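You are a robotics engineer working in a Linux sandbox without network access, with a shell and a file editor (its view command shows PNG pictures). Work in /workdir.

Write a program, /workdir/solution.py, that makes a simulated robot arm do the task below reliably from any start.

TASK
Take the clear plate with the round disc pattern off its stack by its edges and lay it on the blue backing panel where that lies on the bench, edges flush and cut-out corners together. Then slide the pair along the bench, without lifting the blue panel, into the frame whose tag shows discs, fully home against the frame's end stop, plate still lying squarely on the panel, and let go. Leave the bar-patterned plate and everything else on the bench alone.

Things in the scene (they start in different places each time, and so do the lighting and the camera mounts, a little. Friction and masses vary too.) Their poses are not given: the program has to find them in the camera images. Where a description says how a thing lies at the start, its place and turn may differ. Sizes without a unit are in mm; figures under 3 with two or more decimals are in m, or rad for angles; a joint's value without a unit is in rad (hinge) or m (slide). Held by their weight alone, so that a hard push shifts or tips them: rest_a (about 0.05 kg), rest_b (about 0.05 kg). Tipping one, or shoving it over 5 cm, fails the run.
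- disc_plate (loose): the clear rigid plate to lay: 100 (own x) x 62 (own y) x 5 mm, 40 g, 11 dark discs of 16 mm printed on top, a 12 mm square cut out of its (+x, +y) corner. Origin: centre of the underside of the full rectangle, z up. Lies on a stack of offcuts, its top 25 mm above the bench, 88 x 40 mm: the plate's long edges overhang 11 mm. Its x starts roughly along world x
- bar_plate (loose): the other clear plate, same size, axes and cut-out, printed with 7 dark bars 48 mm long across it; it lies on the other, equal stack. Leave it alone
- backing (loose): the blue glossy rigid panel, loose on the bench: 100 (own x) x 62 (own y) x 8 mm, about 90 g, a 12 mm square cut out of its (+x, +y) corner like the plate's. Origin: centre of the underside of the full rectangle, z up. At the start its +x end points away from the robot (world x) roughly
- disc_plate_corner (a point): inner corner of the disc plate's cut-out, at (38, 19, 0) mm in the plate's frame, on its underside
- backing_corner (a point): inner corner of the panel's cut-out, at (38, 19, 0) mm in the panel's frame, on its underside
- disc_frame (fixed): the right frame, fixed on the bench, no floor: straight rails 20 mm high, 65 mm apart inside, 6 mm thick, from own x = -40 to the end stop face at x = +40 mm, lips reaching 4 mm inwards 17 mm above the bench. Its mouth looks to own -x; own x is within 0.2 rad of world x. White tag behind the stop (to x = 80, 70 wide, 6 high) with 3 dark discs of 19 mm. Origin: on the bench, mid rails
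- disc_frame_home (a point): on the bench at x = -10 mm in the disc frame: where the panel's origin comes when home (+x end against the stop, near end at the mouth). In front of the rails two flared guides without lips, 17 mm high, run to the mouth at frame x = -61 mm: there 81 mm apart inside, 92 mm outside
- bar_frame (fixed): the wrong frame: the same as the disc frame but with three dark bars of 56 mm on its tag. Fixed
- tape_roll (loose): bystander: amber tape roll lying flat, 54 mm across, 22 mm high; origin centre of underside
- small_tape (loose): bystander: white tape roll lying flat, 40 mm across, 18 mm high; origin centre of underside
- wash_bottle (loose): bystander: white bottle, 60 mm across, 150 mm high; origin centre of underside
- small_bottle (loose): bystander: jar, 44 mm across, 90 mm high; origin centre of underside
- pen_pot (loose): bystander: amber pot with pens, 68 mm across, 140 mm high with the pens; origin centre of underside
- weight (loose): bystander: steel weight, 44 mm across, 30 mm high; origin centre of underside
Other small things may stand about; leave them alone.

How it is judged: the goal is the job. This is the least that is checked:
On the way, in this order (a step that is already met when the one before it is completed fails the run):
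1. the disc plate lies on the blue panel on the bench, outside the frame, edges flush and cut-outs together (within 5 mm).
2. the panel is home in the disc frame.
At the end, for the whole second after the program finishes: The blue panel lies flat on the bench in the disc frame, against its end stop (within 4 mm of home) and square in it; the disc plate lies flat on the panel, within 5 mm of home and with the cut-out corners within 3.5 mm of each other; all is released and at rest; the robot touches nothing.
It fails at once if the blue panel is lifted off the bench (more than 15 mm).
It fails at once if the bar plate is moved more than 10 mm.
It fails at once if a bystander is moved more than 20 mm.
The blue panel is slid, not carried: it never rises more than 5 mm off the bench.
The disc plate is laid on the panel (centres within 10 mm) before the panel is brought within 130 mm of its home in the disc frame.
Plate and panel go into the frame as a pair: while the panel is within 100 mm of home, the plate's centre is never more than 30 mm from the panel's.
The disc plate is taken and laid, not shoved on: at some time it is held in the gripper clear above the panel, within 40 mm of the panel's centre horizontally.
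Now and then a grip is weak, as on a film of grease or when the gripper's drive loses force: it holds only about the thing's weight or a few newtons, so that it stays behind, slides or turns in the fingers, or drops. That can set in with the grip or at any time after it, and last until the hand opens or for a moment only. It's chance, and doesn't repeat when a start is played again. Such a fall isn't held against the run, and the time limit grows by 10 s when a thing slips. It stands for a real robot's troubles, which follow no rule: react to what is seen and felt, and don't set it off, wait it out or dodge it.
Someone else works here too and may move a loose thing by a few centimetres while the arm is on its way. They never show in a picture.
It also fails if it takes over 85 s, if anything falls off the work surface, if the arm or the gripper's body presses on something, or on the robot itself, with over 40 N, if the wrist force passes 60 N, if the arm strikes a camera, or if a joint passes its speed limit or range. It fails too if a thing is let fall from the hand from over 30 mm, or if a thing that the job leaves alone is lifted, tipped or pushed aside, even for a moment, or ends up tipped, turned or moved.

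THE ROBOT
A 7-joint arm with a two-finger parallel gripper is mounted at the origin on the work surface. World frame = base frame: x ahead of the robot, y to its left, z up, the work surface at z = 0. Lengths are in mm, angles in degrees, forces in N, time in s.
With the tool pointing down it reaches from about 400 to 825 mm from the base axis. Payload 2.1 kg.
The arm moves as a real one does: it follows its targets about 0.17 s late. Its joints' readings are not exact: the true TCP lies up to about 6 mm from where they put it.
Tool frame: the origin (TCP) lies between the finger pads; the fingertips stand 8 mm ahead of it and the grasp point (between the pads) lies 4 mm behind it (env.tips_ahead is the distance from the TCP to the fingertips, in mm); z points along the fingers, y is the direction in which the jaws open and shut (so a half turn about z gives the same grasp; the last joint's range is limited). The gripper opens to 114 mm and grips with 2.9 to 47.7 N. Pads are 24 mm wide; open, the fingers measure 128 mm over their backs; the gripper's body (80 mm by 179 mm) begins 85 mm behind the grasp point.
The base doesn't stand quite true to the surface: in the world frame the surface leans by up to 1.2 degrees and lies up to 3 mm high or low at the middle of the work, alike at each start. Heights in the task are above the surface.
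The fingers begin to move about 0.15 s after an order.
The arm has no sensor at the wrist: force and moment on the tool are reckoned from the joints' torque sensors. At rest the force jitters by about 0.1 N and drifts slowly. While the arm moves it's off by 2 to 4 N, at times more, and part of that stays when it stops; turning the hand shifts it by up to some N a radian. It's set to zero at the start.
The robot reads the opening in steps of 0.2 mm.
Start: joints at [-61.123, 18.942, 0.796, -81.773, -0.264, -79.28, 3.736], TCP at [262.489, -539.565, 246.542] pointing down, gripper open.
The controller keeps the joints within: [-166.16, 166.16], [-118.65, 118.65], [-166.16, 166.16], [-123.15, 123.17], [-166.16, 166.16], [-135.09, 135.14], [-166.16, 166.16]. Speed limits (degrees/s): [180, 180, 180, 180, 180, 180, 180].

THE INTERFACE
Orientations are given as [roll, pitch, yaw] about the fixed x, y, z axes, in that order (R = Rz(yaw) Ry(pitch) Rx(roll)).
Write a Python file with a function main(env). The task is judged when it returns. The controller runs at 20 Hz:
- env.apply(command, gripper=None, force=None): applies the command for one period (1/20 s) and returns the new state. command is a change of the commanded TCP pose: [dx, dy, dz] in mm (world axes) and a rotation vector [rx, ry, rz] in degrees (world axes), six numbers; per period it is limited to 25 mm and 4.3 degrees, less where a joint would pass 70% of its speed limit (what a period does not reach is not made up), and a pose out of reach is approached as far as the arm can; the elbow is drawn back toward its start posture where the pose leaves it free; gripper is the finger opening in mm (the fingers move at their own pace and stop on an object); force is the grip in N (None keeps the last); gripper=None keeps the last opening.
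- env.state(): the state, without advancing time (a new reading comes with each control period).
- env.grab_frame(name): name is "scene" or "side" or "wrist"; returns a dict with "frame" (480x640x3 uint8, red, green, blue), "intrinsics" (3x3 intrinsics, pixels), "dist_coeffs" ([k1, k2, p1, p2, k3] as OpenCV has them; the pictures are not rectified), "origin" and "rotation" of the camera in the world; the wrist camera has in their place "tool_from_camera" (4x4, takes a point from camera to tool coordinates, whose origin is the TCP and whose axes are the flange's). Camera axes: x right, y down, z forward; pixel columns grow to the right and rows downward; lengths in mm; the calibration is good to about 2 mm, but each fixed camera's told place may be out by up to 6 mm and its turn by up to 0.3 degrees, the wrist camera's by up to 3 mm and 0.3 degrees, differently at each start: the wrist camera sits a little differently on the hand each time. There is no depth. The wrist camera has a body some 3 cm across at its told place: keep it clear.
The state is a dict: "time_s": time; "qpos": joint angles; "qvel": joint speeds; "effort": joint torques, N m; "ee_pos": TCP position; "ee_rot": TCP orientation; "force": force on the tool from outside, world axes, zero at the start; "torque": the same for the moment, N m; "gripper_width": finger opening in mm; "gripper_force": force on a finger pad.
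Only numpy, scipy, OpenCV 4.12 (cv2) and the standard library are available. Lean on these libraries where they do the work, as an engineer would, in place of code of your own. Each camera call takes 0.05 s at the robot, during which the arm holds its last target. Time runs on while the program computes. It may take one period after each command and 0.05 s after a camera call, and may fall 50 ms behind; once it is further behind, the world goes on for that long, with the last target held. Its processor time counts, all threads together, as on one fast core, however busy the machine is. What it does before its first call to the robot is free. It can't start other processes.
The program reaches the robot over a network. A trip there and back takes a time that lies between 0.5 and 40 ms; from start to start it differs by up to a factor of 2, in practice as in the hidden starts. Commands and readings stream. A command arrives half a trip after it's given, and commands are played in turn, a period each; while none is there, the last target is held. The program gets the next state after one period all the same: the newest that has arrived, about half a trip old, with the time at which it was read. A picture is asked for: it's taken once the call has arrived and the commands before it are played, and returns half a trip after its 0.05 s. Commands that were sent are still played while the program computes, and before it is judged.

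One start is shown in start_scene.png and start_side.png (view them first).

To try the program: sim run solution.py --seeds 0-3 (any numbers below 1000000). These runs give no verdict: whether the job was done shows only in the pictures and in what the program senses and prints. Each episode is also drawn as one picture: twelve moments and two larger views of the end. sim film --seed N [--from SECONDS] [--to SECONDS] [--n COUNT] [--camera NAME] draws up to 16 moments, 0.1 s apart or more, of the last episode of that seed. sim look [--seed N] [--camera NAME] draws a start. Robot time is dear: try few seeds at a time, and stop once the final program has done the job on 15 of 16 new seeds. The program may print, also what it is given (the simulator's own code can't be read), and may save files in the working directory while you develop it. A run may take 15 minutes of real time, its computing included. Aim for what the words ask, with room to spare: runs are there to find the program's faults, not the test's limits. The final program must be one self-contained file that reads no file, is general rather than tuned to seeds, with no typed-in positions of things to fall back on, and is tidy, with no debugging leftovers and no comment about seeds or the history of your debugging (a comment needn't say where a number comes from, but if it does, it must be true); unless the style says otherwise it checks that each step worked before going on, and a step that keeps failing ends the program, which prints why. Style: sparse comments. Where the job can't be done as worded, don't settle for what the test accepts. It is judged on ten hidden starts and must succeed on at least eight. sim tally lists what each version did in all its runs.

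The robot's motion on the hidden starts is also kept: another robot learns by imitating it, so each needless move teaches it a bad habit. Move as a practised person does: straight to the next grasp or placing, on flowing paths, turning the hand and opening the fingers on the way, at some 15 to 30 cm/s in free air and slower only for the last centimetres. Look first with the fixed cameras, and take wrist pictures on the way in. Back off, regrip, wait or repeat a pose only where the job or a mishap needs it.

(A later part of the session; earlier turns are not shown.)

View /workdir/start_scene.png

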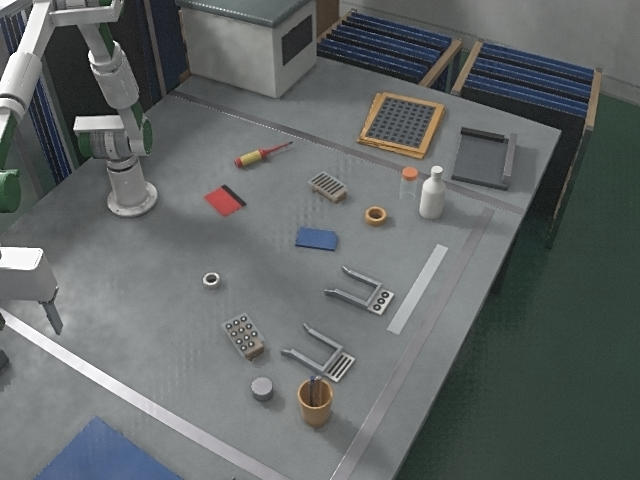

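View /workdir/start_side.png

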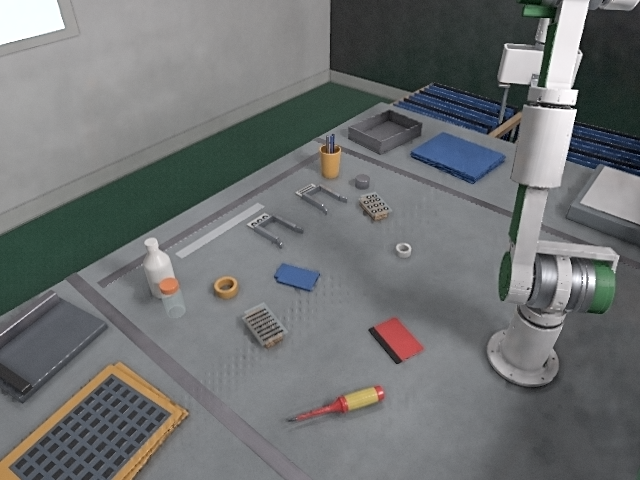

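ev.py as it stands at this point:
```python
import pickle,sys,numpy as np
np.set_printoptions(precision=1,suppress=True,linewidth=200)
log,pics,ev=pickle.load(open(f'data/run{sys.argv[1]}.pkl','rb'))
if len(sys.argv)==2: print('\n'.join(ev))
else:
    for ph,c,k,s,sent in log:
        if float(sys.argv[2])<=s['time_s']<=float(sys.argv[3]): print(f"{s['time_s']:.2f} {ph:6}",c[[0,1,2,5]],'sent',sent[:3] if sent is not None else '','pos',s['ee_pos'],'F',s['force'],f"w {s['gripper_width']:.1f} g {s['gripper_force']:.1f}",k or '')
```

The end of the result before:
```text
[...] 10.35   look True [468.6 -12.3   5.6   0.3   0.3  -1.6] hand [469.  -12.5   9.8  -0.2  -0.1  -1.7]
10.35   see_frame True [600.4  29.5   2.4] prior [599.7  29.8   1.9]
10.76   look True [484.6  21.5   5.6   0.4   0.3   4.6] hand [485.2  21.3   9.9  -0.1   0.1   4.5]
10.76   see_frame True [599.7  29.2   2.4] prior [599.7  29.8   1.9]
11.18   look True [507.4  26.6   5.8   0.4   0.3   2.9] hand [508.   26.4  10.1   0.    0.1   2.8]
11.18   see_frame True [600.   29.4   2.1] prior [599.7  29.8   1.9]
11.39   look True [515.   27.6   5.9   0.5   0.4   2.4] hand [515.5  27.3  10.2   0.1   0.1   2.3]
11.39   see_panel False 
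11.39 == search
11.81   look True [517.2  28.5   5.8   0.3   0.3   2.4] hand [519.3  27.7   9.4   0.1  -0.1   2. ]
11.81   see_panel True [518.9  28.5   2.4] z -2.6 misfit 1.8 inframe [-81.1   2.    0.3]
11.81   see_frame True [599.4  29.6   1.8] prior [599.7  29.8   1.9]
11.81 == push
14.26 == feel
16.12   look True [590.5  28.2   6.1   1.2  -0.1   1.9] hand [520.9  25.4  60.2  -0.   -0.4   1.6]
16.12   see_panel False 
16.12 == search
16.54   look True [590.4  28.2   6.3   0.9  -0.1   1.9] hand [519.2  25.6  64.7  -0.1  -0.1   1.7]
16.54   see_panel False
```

```bash
cd /workdir; cat > pv.py <<'E'
import pickle,sys,numpy as np,cv2
log,pics,ev=pickle.load(open(f'data/run{sys.argv[1]}.pkl','rb'))
P=[p for p in pics if p[0]=='wrist' and float(sys.argv[2])<=p[3]['time_s']<=float(sys.argv[3])]
if len(P)>12: P=[P[int(i)] for i in np.linspace(0,len(P)-1,12)]
I=[]
for p in P:
    o=p[1]['frame'][...,::-1].copy(); cv2.putText(o,f"{p[3]['time_s']:.2f} {p[4]}",(5,20),0,.7,(0,255,255),2); I.append(o)
I+=[I[0]*0]*(-len(I)%3)
cv2.imwrite('m.png',np.vstack([np.hstack(I[i:i+3]) for i in range(0,len(I),3)]))
E
python3 pv.py 0 6 17; python3 ev.py 0 4.3 16.2
```

View /workdir/m.png

```text
4.36 take   [ 0.8 -1.3 -9.7 -0. ] sent [551.9 198.   76.2] pos [546.7 198.   81.4] F [-3.9  0.9 -1.7] w 76.1 g 0.0 
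4.41 take   [-0.  -0.  -5.2 -0.1] sent [552.7 196.6  66.5] pos [548.6 193.8  79.4] F [-4.   1.6 -0.4] w 76.1 g 0.0 
4.46 take   [-0.  -0.  -5.5 -0.1] sent [552.6 196.6  61.3] pos [550.3 190.6  75.9] F [-1.7 -0.8  0.5] w 76.1 g 0.0 
4.51 take   [-0.  -0.  -5.5 -0. ] sent [552.6 196.6  55.8] pos [550.7 190.8  71.8] F [-3.5 -1.2  1.1] w 76.1 g 0.0 
4.56 take   [-0.  -0.  -5.1 -0. ] sent [552.6 196.5  50.3] pos [552.8 192.6  67.1] F [-2.9  0.6 -0.1] w 76.1 g 0.0 
4.67 take   [-0.2 -0.  -9.1  0. ] sent [552.6 196.5  45.1] pos [552.4 194.2  55. ] F [-3.3  1.2 -0.5] w 76.1 g 0.0 
4.72 take   [-0.2 -0.  -2.3  0. ] sent [552.5 196.5  36. ] pos [551.6 194.2  51.1] F [-3.1  0.7  0.8] w 76.1 g 0.0 
4.78 take   [-0.2 -0.  -1.4  0. ] sent [552.3 196.5  33.7] pos [551.2 194.5  46.6] F [-2.9 -0.3  0.1] w 76.1 g 0.0 
4.83 take   [-0.1 -0.  -0.7  0. ] sent [552.1 196.5  32.2] pos [550.8 194.7  42.3] F [-2.9  0.5 -0.4] w 76.1 g 0.0 
4.88 take   [-0.  -0.  -0.2  0. ] sent [552.  196.5  31.5] pos [550.5 194.7  39. ] F [-3.2  0.3 -0.5] w 76.1 g 0.0 
4.92 take   [ 0.  0. -0.  0.] sent [552.  196.5  31.3] pos [550.2 194.8  36.7] F [-2.8  1.  -0.5] w 76.1 g 0.0 
4.97 grip   [0. 0. 0. 0.] sent [552.  196.5  31.3] pos [550.1 194.9  35.3] F [-3.5  0.5 -1. ] w 76.1 g 0.0 {'gripper': 48.0, 'force': 20.0}
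5.03 grip   [0. 0. 0. 0.] sent [552.  196.5  31.3] pos [550.  195.   34.5] F [-3.6  0.5 -0.3] w 76.1 g 0.0 
5.08 grip   [0. 0. 0. 0.] sent [552.  196.5  31.3] pos [550.  195.1  33.9] F [-3.  -0.   0.1] w 76.1 g 0.0 
5.12 grip   [0. 0. 0. 0.] sent [552.  196.5  31.3] pos [549.9 195.1  33.4] F [-3.3  0.2 -0.1] w 74.5 g 0.0 
5.17 grip   [0. 0. 0. 0.] sent [552.  196.5  31.3] pos [549.3 194.9  33. ] F [-3.9 -0.2  0.6] w 69.6 g 0.0 
5.22 grip   [0. 0. 0. 0.] sent [552.  196.5  31.3] pos [549.  194.8  32.7] F [-3.   0.2  0.7] w 63.4 g 0.0 
5.28 grip   [0. 0. 0. 0.] sent [552.  196.5  31.3] pos [548.8 194.7  32.6] F [-3.   0.3  1.2] w 61.4 g 20.0 
5.33 lay    [0.  0.  0.2 0. ] sent [552.  196.5  31.3] pos [548.7 194.7  32.6] F [-2.9  0.4  0.7] w 61.4 g 20.0 
5.38 lay    [0.  0.  1.1 0. ] sent [552.  196.5  31.5] pos [548.7 194.7  32.6] F [-3.1  0.5  0.6] w 61.4 g 20.0 
5.42 lay    [0.  0.  2.6 0. ] sent [552.  196.5  32.5] pos [548.7 194.7  32.7] F [-3.4 -0.  -0.2] w 61.4 g 20.0 
5.47 lay    [0.  0.  4.1 0. ] sent [552.  196.5  35.1] pos [548.6 194.6  33. ] F [-3.4  0.2 -0.4] w 61.4 g 20.0 
5.53 lay    [0.  0.  5.1 0. ] sent [552.  196.5  39.3] pos [548.6 194.6  33.8] F [-2.9 -0.3 -0.8] w 61.4 g 20.0 
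5.58 lay    [-0.  -0.   5.2  0. ] sent [552.  196.5  44.4] pos [548.3 194.5  35. ] F [-2.7  0.4 -1.9] w 61.4 g 20.0 
5.62 lay    [-0.  -0.2  4.3  0. ] sent [552.  196.5  49.6] pos [548.1 194.5  38. ] F [-3.3  0.7 -2.5] w 61.4 g 20.0 
5.67 lay    [-0.2 -0.7  2.8  0.1] sent [552.  196.4  53.9] pos [548.4 194.8  42.2] F [-2.6 -0.2 -1.5] w 61.4 g 20.0 
5.72 lay    [-0.6 -1.8  1.3  0.2] sent [551.8 195.6  56.7] pos [548.9 195.4  47. ] F [-1.5 -0.2 -0.8] w 61.4 g 20.0 
5.78 lay    [-1.  -3.1  0.3  0.3] sent [551.2 193.9  58. ] pos [549.1 196.   51.3] F [-3.3  0.8 -1.4] w 61.4 g 20.0 
5.83 lay    [-1.5 -4.7  0.   0.5] sent [550.2 190.7  58.3] pos [548.7 196.8  54.6] F [-3.3  1.8 -1.8] w 61.4 g 20.0 
5.88 lay    [-2.  -6.4  0.   0.7] sent [548.7 186.1  58.3] pos [547.7 196.4  57.1] F [-2.5  0.9 -1.9] w 61.4 g 20.0 
5.92 lay    [-2.5 -8.   0.   0.9] sent [546.7 179.7  58.3] pos [548.  194.3  59.4] F [-2.8  0.4 -1.2] w 61.4 g 20.0 
5.97 lay    [-3.  -9.5  0.   1.1] sent [544.2 171.6  58.3] pos [547.6 189.9  60.8] F [-2.9  1.4  0.2] w 61.4 g 20.0 
6.03 lay    [ -3.4 -10.7   0.    1.2] sent [541.2 162.1  58.3] pos [545.7 184.   61.2] F [-3.6  2.6 -1. ] w 61.4 g 20.0 
6.08 lay    [ -3.6 -11.5   0.    1.3] sent [537.8 151.4  58.3] pos [543.6 176.8  61.5] F [-3.1  2.5 -1.5] w 61.4 g 20.0 
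6.12 lay    [ -3.8 -11.9   0.    1.3] sent [534.1 139.9  58.3] pos [541.  168.2  61.6] F [-3.1  1.2 -1.3] w 61.4 g 20.0 
6.17 lay    [ -3.8 -11.9   0.    1.3] sent [530.4 128.   58.3] pos [538.1 158.2  61.7] F [-3.3  1.4 -0.1] w 61.4 g 20.0 
6.22 lay    [ -3.8 -11.9   0.    1.3] sent [526.6 116.1  58.3] pos [535.  147.4  61.8] F [-4.3  0.1 -1.4] w 61.4 g 20.0 
6.28 lay    [ -3.8 -11.9   0.    1.3] sent [522.8 104.2  58.3] pos [531.6 136.   61.9] F [-3.6  2.  -0.7] w 61.4 g 20.0 
6.33 lay    [ -3.8 -11.9   0.    1.3] sent [519.   92.2  58.3] pos [528.2 124.3  61.9] F [-4.3  1.4 -0.6] w 61.4 g 20.0 
6.38 lay    [ -3.8 -11.9   0.    1.3] sent [515.3  80.3  58.3] pos [524.7 112.4  62. ] F [-3.2  1.1 -0.9] w 61.4 g 20.0 
6.42 lay    [ -3.8 -11.9   0.    1.3] sent [511.5  68.4  58.3] pos [521.1 100.5  62. ] F [-5.4  1.3 -0.4] w 61.4 g 20.0 
6.47 lay    [ -3.8 -11.9   0.    1.3] sent [507.7  56.5  58.3] pos [517.5  88.5  62. ] F [-4.7  1.4 -0.4] w 61.4 g 20.0 
6.53 lay    [ -3.8 -11.9   0.    1.3] sent [504.   44.6  58.3] pos [513.8  76.5  62.1] F [-4.7 -0.1 -1.6] w 61.4 g 20.0 
6.58 lay    [ -3.8 -11.9   0.    1.3] sent [500.2  32.7  58.3] pos [510.2  64.5  62.1] F [-4.8  1.4 -0.6] w 61.4 g 20.0 
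6.62 lay    [ -3.8 -11.9   0.    1.3] sent [496.4  20.7  58.3] pos [506.5  52.5  62.1] F [-5.8  0.7 -0.5] w 61.4 g 20.0 
6.67 lay    [ -3.8 -11.9   0.    1.3] sent [492.7   8.8  58.3] pos [502.9  40.4  62.1] F [-6.2  1.2 -0.9] w 61.4 g 20.0 
6.72 lay    [ -3.8 -11.9   0.    1.3] sent [488.9  -3.1  58.3] pos [499.2  28.4  62.1] F [-5.2  0.5 -1.1] w 61.4 g 20.0 
6.84 lay    [ -7.9 -22.7  -0.3   2.4] sent [485.1 -15.   58.3] pos [490.6   0.5  62.2] F [-6.3  0.5 -1.7] w 61.4 g 20.0 
6.89 lay    [ -5.4 -13.   -0.5   1.2] sent [477.2 -37.7  58. ] pos [487.3 -10.6  62.2] F [-6.3 -0.2  0.7] w 61.4 g 20.0 
6.94 lay    [-3.7 -8.  -0.5  0.7] sent [471.8 -50.7  57.5] pos [484.3 -19.9  62. ] F [-6.6 -0.8 -0.5] w 61.4 g 20.0 
6.99 lay    [-2.9 -6.4 -0.6  0.6] sent [468.1 -58.7  57. ] pos [480.5 -29.1  61.8] F [-6.4 -0.3 -1.4] w 61.4 g 20.0 
7.04 lay    [-1.8 -4.7 -0.9  0.5] sent [465.2 -65.1  56.5] pos [476.2 -40.1  61.4] F [-6.9 -0.7  0. ] w 61.4 g 20.0 
7.16 lay    [-1.4 -5.  -4.9  0.6] sent [463.4 -69.8  55.5] pos [466.7 -65.2  60.5] F [-6.4 -2.1 -0.1] w 61.4 g 20.0 
7.21 lay    [ 0.2 -0.2 -3.3  0.1] sent [462.  -74.9  50.7] pos [463.1 -70.   59.9] F [-7.4 -1.1 -0.9] w 61.4 g 20.0 
7.26 lay    [ 0.3  0.2 -4.1  0. ] sent [462.2 -75.1  47.4] pos [462.2 -71.3  58.4] F [-6.9 -1.2 -1.2] w 61.4 g 20.0 
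7.31 lay    [ 0.2  0.1 -4.8  0. ] sent [462.5 -74.9  43.3] pos [462.8 -72.4  56.5] F [-6.6 -1.6 -0.5] w 61.4 g 20.0 
7.36 lay    [ 0.   0.  -5.1  0. ] sent [462.6 -74.8  38.5] pos [463.7 -72.7  53.2] F [-7.4 -0.9 -0.1] w 61.4 g 20.0 
7.47 lay    [-0.   0.  -9.5  0. ] sent [462.7 -74.8  33.5] pos [463.3 -73.8  44. ] F [-6.1 -1.4 -1.1] w 61.4 g 20.0 
7.52 lay    [-0.   0.  -2.9  0. ] sent [462.6 -74.7  24. ] pos [462.  -74.6  40.1] F [-6.3 -0.4  0.6] w 61.4 g 20.0 
7.57 lay    [-0.  0. -2.  0.] sent [462.6 -74.7  21.1] pos [461.2 -75.3  35.2] F [-6.8 -0.5 -0. ] w 61.4 g 20.0 
7.62 lay    [-0.   0.  -1.2  0. ] sent [462.6 -74.7  19.1] pos [460.8 -76.   30.6] F [-6.4 -0.6 -0.6] w 61.4 g 20.0 
7.67 lay    [-0.   0.  -0.6  0. ] sent [462.6 -74.7  17.9] pos [460.5 -76.7  26.8] F [-6.6 -0.2 -0.8] w 61.4 g 20.0 
7.72 lay    [ 0.   0.  -0.1  0. ] sent [462.6 -74.7  17.3] pos [460.4 -77.5  24. ] F [-6.6 -0.9 -1. ] w 61.4 g 20.0 
7.77 lay    [ 0.  0. -0.  0.] sent [462.6 -74.7  17.2] pos [460.4 -77.4  22.1] F [-6.3 -0.4 -0.8] w 61.4 g 20.0 
7.82 feel   [ 0.   0.  -0.3  0. ] sent [462.6 -74.7  17.2] pos [460.6 -77.2  20.9] F [-6.7 -0.9 -0.4] w 61.4 g 20.0 
7.87 feel   [ 0.   0.  -0.5  0. ] sent [462.6 -74.7  16.9] pos [460.9 -77.1  20.2] F [-6.5 -0.8  0.1] w 61.4 g 20.0 
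7.92 feel   [ 0.   0.  -0.5  0. ] sent [462.6 -74.7  16.4] pos [461.1 -77.   19.7] F [-6.4 -0.4 -0. ] w 61.4 g 20.0 
7.97 feel   [ 0.   0.  -0.5  0. ] sent [462.6 -74.7  16. ] pos [461.  -76.8  19.3] F [-7.  -1.2 -0.2] w 61.4 g 20.0 
8.02 feel   [ 0.   0.  -0.5  0. ] sent [462.6 -74.7  15.5] pos [461.  -76.7  18.8] F [-6.7 -1.2  0.3] w 61.4 g 20.0 
8.07 feel   [ 0.   0.  -0.5  0. ] sent [462.6 -74.7  15. ] pos [460.9 -76.5  18.3] F [-6.7 -1.   0.2] w 61.4 g 20.0 
8.12 feel   [ 0.   0.  -0.5  0. ] sent [462.6 -74.7  14.5] pos [460.7 -76.4  17.8] F [-6.6 -0.8  0.1] w 61.4 g 20.0 
8.17 feel   [ 0.   0.  -0.5  0. ] sent [462.6 -74.7  14.1] pos [460.6 -76.4  17.3] F [-6.7 -0.9  0. ] w 61.4 g 20.0 
8.22 feel   [ 0.   0.  -0.5  0. ] sent [462.6 -74.7  13.6] pos [460.6 -76.3  16.8] F [-7.  -1.1  0.4] w 61.4 g 20.0 
8.27 feel   [ 0.   0.  -0.5  0. ] sent [462.6 -74.7  13.1] pos [460.5 -76.2  16.3] F [-7.3 -1.1  0.4] w 61.4 g 20.0 
8.32 feel   [ 0.   0.  -0.5  0. ] sent [462.6 -74.7  12.6] pos [460.5 -76.2  15.8] F [-7.3 -1.1  0.8] w 61.4 g 20.0 
8.37 feel   [ 0.   0.  -0.5  0. ] sent [462.6 -74.7  12.2] pos [460.5 -76.2  15.4] F [-7.1 -1.4  3.1] w 61.4 g 20.0 
8.42        [0.  0.  3.7 0. ] sent [462.6 -74.7  11.7] pos [460.5 -76.2  15.3] F [-7.4 -1.2  5.7] w 61.4 g 20.0 {'gripper': 70.0, 'force': None}
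8.53 pinch  [0. 0. 0. 0.] sent [462.6 -74.7  15.4] pos [460.5 -76.2  15.3] F [-6.8 -1.4  4.8] w 61.4 g 20.0 
8.58 pinch  [0. 0. 0. 0.] sent [462.6 -74.7  15.4] pos [459.2 -75.8  15. ] F [-7.1 -1.5 -0.7] w 64.3 g 0.0 
8.63 pinch  [0. 0. 0. 0.] sent [462.6 -74.7  15.4] pos [457.1 -75.7  15.2] F [-7.3 -2.1 -0.4] w 67.9 g 0.0 
8.68 pinch  [ 0.  -0.  -0.1  0. ] sent [462.6 -74.7  15.4] pos [456.7 -75.7  15.2] F [-7.4 -1.6 -0.4] w 69.4 g 0.0 
8.73 pinch  [ 0.  -0.  -0.3  0. ] sent [462.6 -74.7  15.3] pos [457.7 -75.9  15.1] F [-6.7 -1.3 -0.4] w 69.8 g 0.0 
8.78 pinch  [ 0.1 -0.  -0.8  0. ] sent [462.6 -74.7  15. ] pos [459.  -76.1  15.3] F [-6.3 -1.4 -0.4] w 70.0 g 0.0 
8.83 pinch  [ 0.2 -0.1 -1.2  0. ] sent [462.7 -74.7  14.2] pos [459.  -76.1  15.4] F [-7.4 -1.2 -0.3] w 70.0 g 0.0 
8.88 pinch  [ 0.2 -0.1 -1.5  0. ] sent [462.9 -74.8  13. ] pos [459.2 -76.2  15.6] F [-7.4 -0.9 -0.6] w 70.0 g 0.0 
8.93 pinch  [ 0.2 -0.1 -1.5  0. ] sent [463.1 -74.9  11.4] pos [459.8 -76.3  15.7] F [-7.9 -1.3 -0.3] w 70.0 g 0.0 
8.98 pinch  [ 0.2 -0.1 -1.2  0. ] sent [463.3 -74.9   9.9] pos [460.5 -76.4  15.3] F [-8.  -1.9  0.3] w 70.0 g 0.0 
9.03 pinch  [ 0.1 -0.  -0.8  0. ] sent [463.5 -75.    8.7] pos [460.8 -76.4  14.4] F [-8.2 -2.2  0. ] w 70.0 g 0.0 
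9.08 pinch  [ 0.  -0.  -0.3  0. ] sent [463.6 -75.    8. ] pos [461.  -76.5  13.2] F [-8.8 -2.1  0. ] w 70.0 g 0.0 
9.13 pinch  [ 0. -0. -0.  0.] sent [463.7 -75.    7.7] pos [461.2 -76.5  12.1] F [-8.2 -1.5 -0. ] w 70.0 g 0.0 
9.18 grip   [0. 0. 0. 0.] sent [463.7 -75.    7.6] pos [461.3 -76.6  11.3] F [-7.8 -1.5  0.6] w 70.0 g 0.0 {'gripper': 48.0, 'force': 12.0}
9.23 grip   [0. 0. 0. 0.] sent [463.7 -75.    7.6] pos [461.2 -76.6  10.6] F [-8.  -1.5  0.5] w 70.0 g 0.0 
9.28 grip   [0. 0. 0. 0.] sent [463.7 -75.    7.6] pos [461.3 -76.6  10.3] F [-7.7 -1.5  1.1] w 70.0 g 0.0 
9.33 grip   [0. 0. 0. 0.] sent [463.7 -75.    7.6] pos [461.4 -76.6  10.1] F [-7.5 -1.2  1. ] w 68.5 g 0.0 
9.38 grip   [0. 0. 0. 0.] sent [463.7 -75.    7.6] pos [461.6 -76.4   9.9] F [-7.2 -0.3  0.4] w 63.6 g 0.2 
9.43 grip   [0. 0. 0. 0.] sent [463.7 -75.    7.6] pos [461.6 -76.4   9.9] F [-7.9 -1.8  1.1] w 61.8 g 12.0 
9.48 slide  [0.1 0.7 0.  0.2] sent [463.7 -75.    7.6] pos [461.6 -76.4   9.9] F [-7.8 -1.5  1.3] w 61.8 g 12.0 
9.60 slide  [ 0.3  3.7 -0.   1. ] sent [463.7 -74.3   7.6] pos [461.6 -76.4   9.9] F [-8.  -1.7  1.8] w 61.8 g 12.0 
9.65 slide  [ 0.3  3.1 -0.   0.8] sent [464.1 -70.6   7.6] pos [461.6 -76.4   9.9] F [-8.2 -2.7  1.9] w 61.8 g 12.0 
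9.70 slide  [ 0.3  3.9 -0.   1. ] sent [464.3 -67.5   7.5] pos [461.8 -75.5   9.9] F [-7.8 -3.3  1.2] w 61.8 g 12.0 
9.75 slide  [ 0.4  4.7 -0.   1.2] sent [464.7 -63.6   7.5] pos [462.2 -74.1  10. ] F [-7.9 -3.9  1.1] w 61.8 g 12.0 
9.87 slide  [ 1.2 14.  -0.1  3.5] sent [465.1 -59.    7.5] pos [464.1 -67.3   9.9] F [-8.2 -2.9  3.5] w 61.8 g 12.0 
9.92 slide  [ 0.6  7.4 -0.   1.8] sent [466.3 -44.9   7.4] pos [464.8 -64.9   9.9] F [-7.8 -3.9  5.5] w 61.8 g 12.0 
9.97 slide  [0.7 7.9 0.  1.9] sent [466.9 -37.6   7.4] pos [465.  -62.6  10.1] F [-8.4 -6.2  2.8] w 61.8 g 12.0 
10.02 slide  [ 0.7  7.6 -0.   1.8] sent [467.6 -29.7   7.5] pos [464.8 -56.1  10. ] F [-9.5 -4.9  3.9] w 61.8 g 12.0 
10.13 slide  [ 2. 17.  0.  4.] sent [468.4 -22.1   7.4] pos [466.7 -35.    9.9] F [-7.1 -4.2  4.7] w 61.8 g 12.0 
10.18 slide  [1.1 6.1 0.  1.4] sent [470.4  -5.    7.4] pos [467.6 -27.2   9.8] F [-8.8 -4.4  4.5] w 61.8 g 12.0 
10.23 slide  [1.3 5.2 0.  1.2] sent [471.5   1.    7.5] pos [468.2 -20.6   9.8] F [-8.8 -5.1  4.3] w 61.8 g 12.0 
10.28 slide  [1.6 4.3 0.  0.9] sent [472.8   6.2   7.5] pos [468.9 -14.3   9.8] F [-8.7 -5.6  5. ] w 61.8 g 12.0 
10.40 slide  [5.2 6.8 0.  1.4] sent [474.4  10.5   7.5] pos [469.9  -0.6   9.8] F [-9.  -4.6  5.8] w 61.8 g 12.0 
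10.45 slide  [3.2 1.9 0.  0.3] sent [479.5  17.2   7.5] pos [470.2   4.2   9.8] F [-9.6 -4.1  2.4] w 61.8 g 12.0 
10.50 slide  [ 3.6  1.5 -0.   0.1] sent [482.7  19.2   7.6] pos [470.4   8.4   9.8] F [-10.8  -5.    3.2] w 61.8 g 12.0 
10.55 slide  [ 3.7  1.1 -0.  -0.2] sent [486.4  20.7   7.5] pos [473.2  12.2   9.8] F [-11.4  -4.6   4.1] w 61.8 g 12.0 
10.60 slide  [ 3.5  0.9  0.  -0.3] sent [490.   21.8   7.5] pos [477.   15.7   9.9] F [-10.7  -5.3   4.4] w 61.8 g 12.0 
10.65 slide  [ 3.3  0.8  0.  -0.4] sent [493.5  22.7   7.5] pos [481.   19.    9.9] F [-10.5  -5.1   4.5] w 61.8 g 12.0 
10.70 slide  [ 3.1  0.6  0.  -0.4] sent [496.8  23.5   7.6] pos [484.7  21.1   9.9] F [-11.3  -4.2   5.9] w 61.8 g 12.0 
10.81 slide  [ 5.7  0.8  0.  -0.6] sent [499.9  24.1   7.6] pos [492.1  23.6  10. ] F [-11.8  -4.1   6.3] w 61.8 g 12.0 
10.86 slide  [ 2.2  0.2  0.1 -0.2] sent [505.5  24.9   7.6] pos [494.2  24.   10. ] F [-12.7  -3.7   6.9] w 61.8 g 12.0 
10.91 slide  [ 2.1  0.1  0.1 -0.2] sent [507.7  25.    7.7] pos [497.2  24.6  10. ] F [-11.4  -3.7   5.6] w 61.8 g 12.0 
10.96 slide  [ 2.1  0.1  0.  -0.1] sent [509.8  25.1   7.7] pos [500.2  25.2  10. ] F [-11.3  -3.5   4.6] w 61.8 g 12.0 
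11.01 slide  [ 2.2  0.1  0.  -0.1] sent [511.9  25.2   7.8] pos [502.7  25.6  10.1] F [-11.5  -3.9   4.8] w 61.8 g 12.0 
11.06 slide  [ 2.2  0.1  0.  -0.1] sent [514.   25.4   7.8] pos [505.1  26.   10.1] F [-11.7  -4.2   5.8] w 61.8 g 12.0 
11.11 slide  [ 2.2  0.1  0.  -0. ] sent [516.3  25.5   7.8] pos [507.3  26.3  10.1] F [-12.7  -4.5   5. ] w 61.8 g 12.0 
11.22 slide  [ 2.9  0.7  0.  -0.3] sent [518.5  25.6   7.9] pos [512.3  26.9  10.2] F [-12.1  -4.    5.1] w 61.8 g 12.0 
11.28 slide  [ 0.2  0.1  0.  -0. ] sent [521.4  26.3   7.9] pos [513.6  27.1  10.2] F [-13.7  -4.2   5.2] w 61.8 g 12.0 
11.32        [0. 0. 0. 0.] sent [521.6  26.3   7.9] pos [515.2  27.3  10.2] F [-12.9  -4.3   4.6] w 61.8 g 12.0 {'gripper': 70.0, 'force': None}
11.44 search [0. 0. 0. 0.] sent [521.6  26.3   8. ] pos [517.4  27.7  10.2] F [-12.3  -3.7   5. ] w 61.8 g 12.0 {'gripper': 70.0, 'force': None}
11.49 search [0. 0. 0. 0.] sent [521.6  26.3   8. ] pos [518.6  29.2   9.3] F [-10.8  -2.8  -1.5] w 64.9 g 0.0 
11.54 search [0. 0. 0. 0.] sent [521.6  26.3   8. ] pos [519.5  29.6   9. ] F [-9.7 -3.2 -0.3] w 68.1 g 0.0 
11.59 search [0. 0. 0. 0.] sent [521.6  26.3   8. ] pos [519.2  29.5   9. ] F [-10.   -2.9   0. ] w 69.4 g 0.0 
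11.64 search [0. 0. 0. 0.] sent [521.6  26.3   8. ] pos [519.1  29.3   9. ] F [-10.4  -3.1   0.1] w 69.8 g 0.0 
11.69 search [0. 0. 0. 0.] sent [521.6  26.3   8. ] pos [519.2  28.8   9.2] F [-9.9 -3.  -0. ] w 70.0 g 0.0 
11.74 search [0. 0. 0. 0.] sent [521.6  26.3   8. ] pos [519.3  28.    9.3] F [-9.3 -3.4 -0.4] w 70.0 g 0.0 
11.86 push   [-0.1 -0.  -0.  -0. ] sent [521.6  26.3   8. ] pos [519.4  26.    9.6] F [-9.  -2.7 -0.9] w 70.0 g 0.0 
11.91 push   [-0.5 -0.  -0.  -0. ] sent [521.6  26.3   8. ] pos [519.5  25.3   9.7] F [-8.5 -2.7 -0.8] w 70.0 g 0.0 
11.96 push   [-1.2 -0.  -0.  -0. ] sent [521.1  26.3   8. ] pos [519.4  24.7   9.8] F [-8.1 -2.5 -1.1] w 70.0 g 0.0 
12.01 push   [-2.2 -0.  -0.  -0. ] sent [519.9  26.3   8. ] pos [519.4  24.2   9.8] F [-8.6 -2.8 -1.5] w 70.0 g 0.2 
12.06 push   [-3.3 -0.  -0.  -0. ] sent [517.7  26.3   8. ] pos [519.2  23.9   9.9] F [-8.5 -2.8 -1.3] w 70.0 g 0.0 
12.11 push   [-4.5 -0.  -0.  -0. ] sent [514.4  26.3   8. ] pos [519.   24.1   9.7] F [-7.7 -2.9 -0.6] w 70.0 g 0.0 
12.16 push   [-5.7 -0.  -0.  -0. ] sent [509.8  26.3   8. ] pos [516.8  24.2   9.4] F [-8.3 -2.9 -1. ] w 70.0 g 0.0 
12.21 push   [-6.6 -0.  -0.  -0. ] sent [504.2  26.3   8. ] pos [513.4  24.3   9.1] F [-8.4 -3.1 -0.8] w 70.0 g 0.0 
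12.26 push   [-7.2 -0.  -0.  -0. ] sent [497.6  26.3   8. ] pos [509.   24.4   9.1] F [-9.4 -2.3 -0.6] w 70.0 g 0.0 
12.31 push   [-7.4 -0.  -0.  -0. ] sent [490.5  26.3   8. ] pos [503.7  24.5   9.2] F [-8.5 -2.5 -0.4] w 70.0 g 0.0 
12.36 push   [-7.3 -0.  -0.  -0. ] sent [483.   26.3   8. ] pos [497.6  24.6   9.4] F [-8.6 -3.1  0.1] w 70.0 g 0.0 
12.41 push   [-6.7 -0.  -0.  -0. ] sent [475.8  26.3   7.9] pos [491.   24.7   9.6] F [-9.1 -3.2 -1.8] w 70.0 g 0.0 
12.46 push   [-5.9 -0.  -0.  -0. ] sent [469.1  26.3   7.9] pos [484.2  24.7   9.7] F [-8.8 -3.3 -0.7] w 70.0 g 0.0 
12.51 push   [-4.8 -0.  -0.  -0. ] sent [463.2  26.3   7.9] pos [477.4  24.8   9.8] F [-7.7 -2.7 -0.4] w 70.0 g 0.0 
12.56 push   [-3.6 -0.  -0.  -0. ] sent [458.4  26.3   7.9] pos [470.9  24.8   9.9] F [-9.1 -2.7 -0.7] w 70.0 g 0.0 
12.61 push   [-2.4 -0.  -0.  -0. ] sent [454.7  26.3   7.9] pos [464.8  24.8  10. ] F [-8.3 -3.1 -0.5] w 70.0 g 0.0 
12.66 push   [-1.4 -0.  -0.  -0. ] sent [452.3  26.3   7.9] pos [459.   24.7  10.1] F [-8.  -3.5 -0.4] w 70.0 g 0.0 
12.71 push   [-0.6 -0.  -0.  -0. ] sent [450.9  26.3   7.9] pos [454.1  24.6  10. ] F [-8.8 -3.  -0.3] w 70.0 g 0.0 {'gripper': 40.0, 'force': None}
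12.76 push   [-0.1 -0.  -0.  -0. ] sent [450.3  26.3   7.9] pos [451.7  24.7  10. ] F [-8.5 -2.5  0.1] w 70.0 g 0.0 
12.81 push   [-0. -0. -0. -0.] sent [450.2  26.3   7.9] pos [450.   24.9  10.1] F [-7.7 -2.1 -0.6] w 70.0 g 0.0 
12.86 push   [0. 0. 0. 0.] sent [450.2  26.3   7.9] pos [449.   25.   10.1] F [-8.1 -3.4 -0.3] w 68.5 g 0.0 
12.91 push   [0. 0. 0. 0.] sent [450.2  26.3   7.9] pos [448.4  25.   10. ] F [-8.2 -3.6 -0.2] w 63.6 g 0.0 
12.96 push   [0. 0. 0. 0.] sent [450.2  26.3   7.9] pos [448.2  25.   10. ] F [-7.9 -3.9 -0. ] w 57.5 g 0.0 
13.01 push   [0. 0. 0. 0.] sent [450.2  26.3   7.9] pos [448.   24.9  10. ] F [-7.7 -3.9  0. ] w 51.0 g 0.0 
13.06 push   [0.2 0.  0.  0. ] sent [450.2  26.3   7.9] pos [448.   24.9  10. ] F [-7.8 -3.8 -0.2] w 44.7 g 0.0 
13.11 push   [0.6 0.  0.  0. ] sent [450.5  26.3   7.9] pos [448.2  24.8  10. ] F [-7.9 -3.5 -0.1] w 41.6 g 0.0 
13.16 push   [1.1 0.  0.  0. ] sent [451.   26.3   7.9] pos [448.5  24.8  10. ] F [-8.2 -3.6 -0.1] w 40.6 g 0.0 
13.21 push   [1.7 0.  0.  0. ] sent [452.1  26.3   7.9] pos [449.   24.8  10. ] F [-8.5 -3.8 -0.2] w 40.2 g 0.0 
13.26 push   [2.4 0.  0.  0. ] sent [453.8  26.4   7.9] pos [449.4  24.8  10.1] F [-9.1 -4.1 -0.8] w 40.0 g 0.0 
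13.31 push   [3. 0. 0. 0.] sent [456.2  26.4   7.9] pos [449.6  24.7  10.2] F [-9.5 -4.3 -0.7] w 40.0 g 0.0 
13.36 push   [3.7 0.  0.  0. ] sent [459.3  26.4   7.9] pos [449.6  24.5  10.3] F [-10.1  -3.9  -0.2] w 40.0 g 0.0 
13.41 push   [4.2 0.  0.  0. ] sent [462.9  26.5   7.9] pos [451.5  24.6  10.2] F [-11.4  -3.1  -0.2] w 40.0 g 0.0 
13.46 push   [4.5 0.1 0.  0. ] sent [467.1  26.5   7.9] pos [455.   24.9  10.3] F [-11.4  -2.9  -0.4] w 40.0 g 0.0 
13.51 push   [4.7 0.1 0.  0. ] sent [471.6  26.6   7.9] pos [458.5  25.4  10.3] F [-10.9  -2.9   0.2] w 40.0 g 0.5 
13.56 push   [4.7 0.1 0.  0. ] sent [476.3  26.6   7.9] pos [462.3  25.7  10.2] F [-11.1  -3.5  -0.3] w 40.0 g 0.3 
13.61 push   [4.7 0.1 0.  0. ] sent [481.1  26.7   7.9] pos [466.9  25.9  10.2] F [-10.4  -3.6   0.2] w 40.0 g 0.2 
13.66 push   [4.7 0.1 0.  0. ] sent [485.8  26.7   7.9] pos [471.6  25.9  10.2] F [-10.8  -4.   -0.4] w 40.0 g 0.2 
13.71 push   [4.7 0.1 0.  0. ] sent [490.6  26.8   7.9] pos [476.2  25.8  10.2] F [-10.3  -3.7  -0.4] w 40.0 g 0.2 
13.76 push   [4.7 0.1 0.  0. ] sent [495.3  26.8   7.9] pos [481.   25.5  10.1] F [-10.   -3.1  -0.8] w 40.0 g 0.2 
13.81 push   [4.7 0.1 0.  0. ] sent [500.1  26.9   7.9] pos [485.8  25.3  10.1] F [-11.   -3.2   0.6] w 40.0 g 0.2 
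13.86 push   [4.4 0.1 0.  0. ] sent [504.8  27.    7.9] pos [490.6  25.2  10. ] F [-11.   -3.    1.1] w 40.0 g 0.2 
13.91 push   [4. 0. 0. 0.] sent [509.2  27.    7.9] pos [495.3  25.2  10. ] F [-11.2  -3.1   0.5] w 40.0 g 0.2 
13.96 push   [3.5 0.  0.  0. ] sent [513.3  27.1   7.9] pos [500.   25.2  10. ] F [-12.4  -2.8   0.8] w 40.0 g 0.2 
14.01 push   [2.9 0.  0.  0. ] sent [516.8  27.1   7.9] pos [504.4  25.2   9.9] F [-10.1  -2.8  -0.2] w 40.0 g 0.2 
14.06 push   [2.2 0.  0.  0. ] sent [519.6  27.1   7.9] pos [508.5  25.2   9.9] F [-11.1  -2.2  -0.1] w 40.0 g 0.2 
14.11 push   [1.5 0.  0.  0. ] sent [521.8  27.2   7.9] pos [512.1  25.2   9.9] F [-10.9  -2.9   0.3] w 40.0 g 0.2 
14.16 push   [1. 0. 0. 0.] sent [523.4  27.2   7.9] pos [515.1  25.3   9.9] F [-10.5  -2.9   0.1] w 40.0 g 0.2 
14.21 push   [0.5 0.  0.  0. ] sent [524.3  27.2   7.9] pos [517.5  25.4   9.9] F [-10.6  -3.1   0.1] w 40.0 g 0.2 
14.26 push   [0.2 0.  0.  0. ] sent [524.8  27.2   7.9] pos [519.3  25.4   9.9] F [-11.1  -2.9   0.2] w 40.0 g 0.2 
14.31 feel   [0.4 0.  0.  0. ] sent [525.   27.2   7.9] pos [520.6  25.5   9.9] F [-11.   -3.    0.1] w 40.0 g 0.2 
14.36 feel   [0.6 0.  0.  0. ] sent [525.4  27.2   7.9] pos [521.4  25.5   9.9] F [-10.9  -3.3  -0.1] w 40.0 g 0.2 
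14.41 feel   [0.6 0.  0.  0. ] sent [526.   27.2   7.9] pos [522.1  25.6   9.9] F [-10.7  -3.8   0.2] w 40.0 g 0.2 
14.46 feel   [0.6 0.  0.  0. ] sent [526.6  27.2   7.9] pos [522.8  25.7   9.9] F [-10.7  -4.1  -0.2] w 40.0 g 0.2 
14.51 feel   [0.6 0.  0.  0. ] sent [527.3  27.3   7.9] pos [523.4  25.7   9.9] F [-10.7  -3.8   0.4] w 40.0 g 0.2 
14.56 feel   [0.6 0.  0.  0. ] sent [527.9  27.3   7.9] pos [524.   25.8   9.9] F [-11.2  -4.3  -0.2] w 40.0 g 0.2 
14.61 feel   [0.6 0.  0.  0. ] sent [528.5  27.3   7.9] pos [524.7  25.9   9.9] F [-10.7  -4.3  -0.3] w 40.0 g 0.2 
14.66 feel   [0.6 0.  0.  0. ] sent [529.2  27.3   7.9] pos [525.4  25.9   9.9] F [-10.7  -3.9  -0.9] w 40.0 g 0.2 
14.71 feel   [0.6 0.  0.  0. ] sent [529.8  27.4   7.9] pos [526.   25.9   9.9] F [-10.9  -3.6  -0.8] w 40.0 g 0.2 
14.76 feel   [0.6 0.  0.  0. ] sent [530.4  27.4   7.9] pos [526.7  26.    9.9] F [-10.6  -3.7  -1. ] w 40.0 g 0.2 
14.81 feel   [0.6 0.  0.  0. ] sent [531.   27.4   7.9] pos [527.3  26.1   9.9] F [-10.4  -3.5  -0.1] w 40.0 g 0.2 
14.86 feel   [0.6 0.  0.  0. ] sent [531.7  27.4   7.9] pos [528.   26.1   9.9] F [-10.7  -3.8  -0.2] w 40.0 g 0.2 
14.91 feel   [0.6 0.  0.  0. ] sent [532.3  27.4   7.9] pos [528.6  26.    9.9] F [-10.4  -3.9  -0.5] w 40.0 g 0.2 
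14.96 feel   [0.6 0.  0.  0. ] sent [532.9  27.5   7.9] pos [529.2  26.    9.9] F [-10.5  -3.2  -0.3] w 40.0 g 0.3 
15.01 feel   [0.4 0.  0.  0. ] sent [533.6  27.5   7.9] pos [529.3  26.    9.9] F [-11.6  -3.2   0.6] w 40.0 g 0.6 
15.06 feel   [0. 0. 0. 0.] sent [534.   27.5   7.9] pos [529.4  26.    9.8] F [-12.5  -3.2   1.7] w 40.0 g 1.2 
15.11 feel   [0. 0. 0. 0.] sent [534.   27.5   7.9] pos [529.4  26.    9.8] F [-13.4  -3.6   2.7] w 40.0 g 1.6 
15.16 feel   [0. 0. 0. 0.] sent [534.   27.5   7.9] pos [529.4  26.    9.8] F [-14.5  -3.7   3.5] w 40.0 g 2.0 
15.21 feel   [0. 0. 0. 0.] sent [534.   27.5   7.9] pos [529.4  26.    9.8] F [-15.1  -3.8   4.2] w 40.0 g 2.3 
15.26 push   [-4.7 -0.2  0.   0. ] sent [534.   27.5   7.9] pos [529.4  26.    9.8] F [-15.5  -3.9   4.7] w 40.0 g 2.5 
15.31 push   [-0.9 -0.   0.   0. ] sent [529.2  27.3   7.9] pos [529.4  26.    9.8] F [-15.4  -3.5   4.5] w 40.0 g 2.5 
15.36 push   [-1.8 -0.1  0.   0. ] sent [528.3  27.3   7.9] pos [529.4  26.    9.8] F [-15.7  -3.6   5.4] w 40.0 g 2.7 
15.41 push   [-2.2 -0.1  0.5  0. ] sent [526.5  27.2   8. ] pos [529.4  25.9   9.6] F [-14.3  -3.7   3.2] w 40.0 g 1.8 
15.46 push   [-1.8 -0.1  1.6  0. ] sent [524.3  27.2   8.5] pos [529.3  25.9   9.4] F [-11.8  -3.5   0.9] w 40.0 g 0.7 
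15.51 push   [-0.9 -0.   3.2  0. ] sent [522.4  27.1  10.1] pos [529.2  25.9   9.6] F [-10.6  -3.9  -0.9] w 40.0 g 0.0 
15.56 push   [-0.1 -0.   5.   0. ] sent [521.5  27.1  13.3] pos [528.6  25.8  10.5] F [-8.7 -4.5 -1.3] w 40.0 g 0.0 
15.61 push   [0.  0.  6.5 0. ] sent [521.4  27.1  18.3] pos [525.6  25.4  12.2] F [-8.3 -3.  -0.8] w 40.0 g 0.0 
15.66 push   [0.  0.  7.5 0. ] sent [521.4  27.1  24.8] pos [522.6  25.   15.3] F [-7.5 -2.8 -2.4] w 40.0 g 0.0 
15.71 push   [0.  0.  7.8 0. ] sent [521.4  27.1  32.3] pos [520.1  24.5  19.5] F [-7.7 -2.3 -0.3] w 40.0 g 0.0 
15.76 push   [0.  0.  7.4 0. ] sent [521.4  27.1  40.1] pos [518.4  24.1  24.4] F [-8.5 -2.4 -2.2] w 40.0 g 0.0 
15.81 push   [0.  0.  6.2 0. ] sent [521.4  27.1  47.5] pos [517.2  23.7  30.6] F [-10.1  -3.7  -1.8] w 40.0 g 0.0 
15.86 push   [0.  0.  4.6 0. ] sent [521.4  27.1  53.7] pos [517.4  23.9  37.7] F [-10.2  -2.8  -1. ] w 40.0 g 0.0 
15.91 push   [0.  0.  2.9 0. ] sent [521.4  27.1  58.3] pos [518.1  24.5  44.7] F [-10.1  -2.3  -1.3] w 40.0 g 0.0 
15.96 push   [0.  0.  1.4 0. ] sent [521.4  27.1  61.2] pos [519.1  24.8  50.9] F [-9.2 -2.9 -0.6] w 40.0 g 0.0 
16.01 push   [0.  0.  0.3 0. ] sent [521.4  27.1  62.6] pos [520.2  25.2  55.9] F [-9.9 -2.9 -0.1] w 40.0 g 0.0 
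16.06 push   [0. 0. 0. 0.] sent [521.4  27.1  62.9] pos [521.   25.4  59.6] F [-8.9 -3.3 -1.2] w 40.0 g 0.0 
16.18 search [0. 0. 0. 0.] sent [521.4  27.1  62.9] pos [520.   25.6  63.4] F [-9.4 -3.2 -1.5] w 40.0 g 0.0 {'gripper': 76.0, 'force': None}
```

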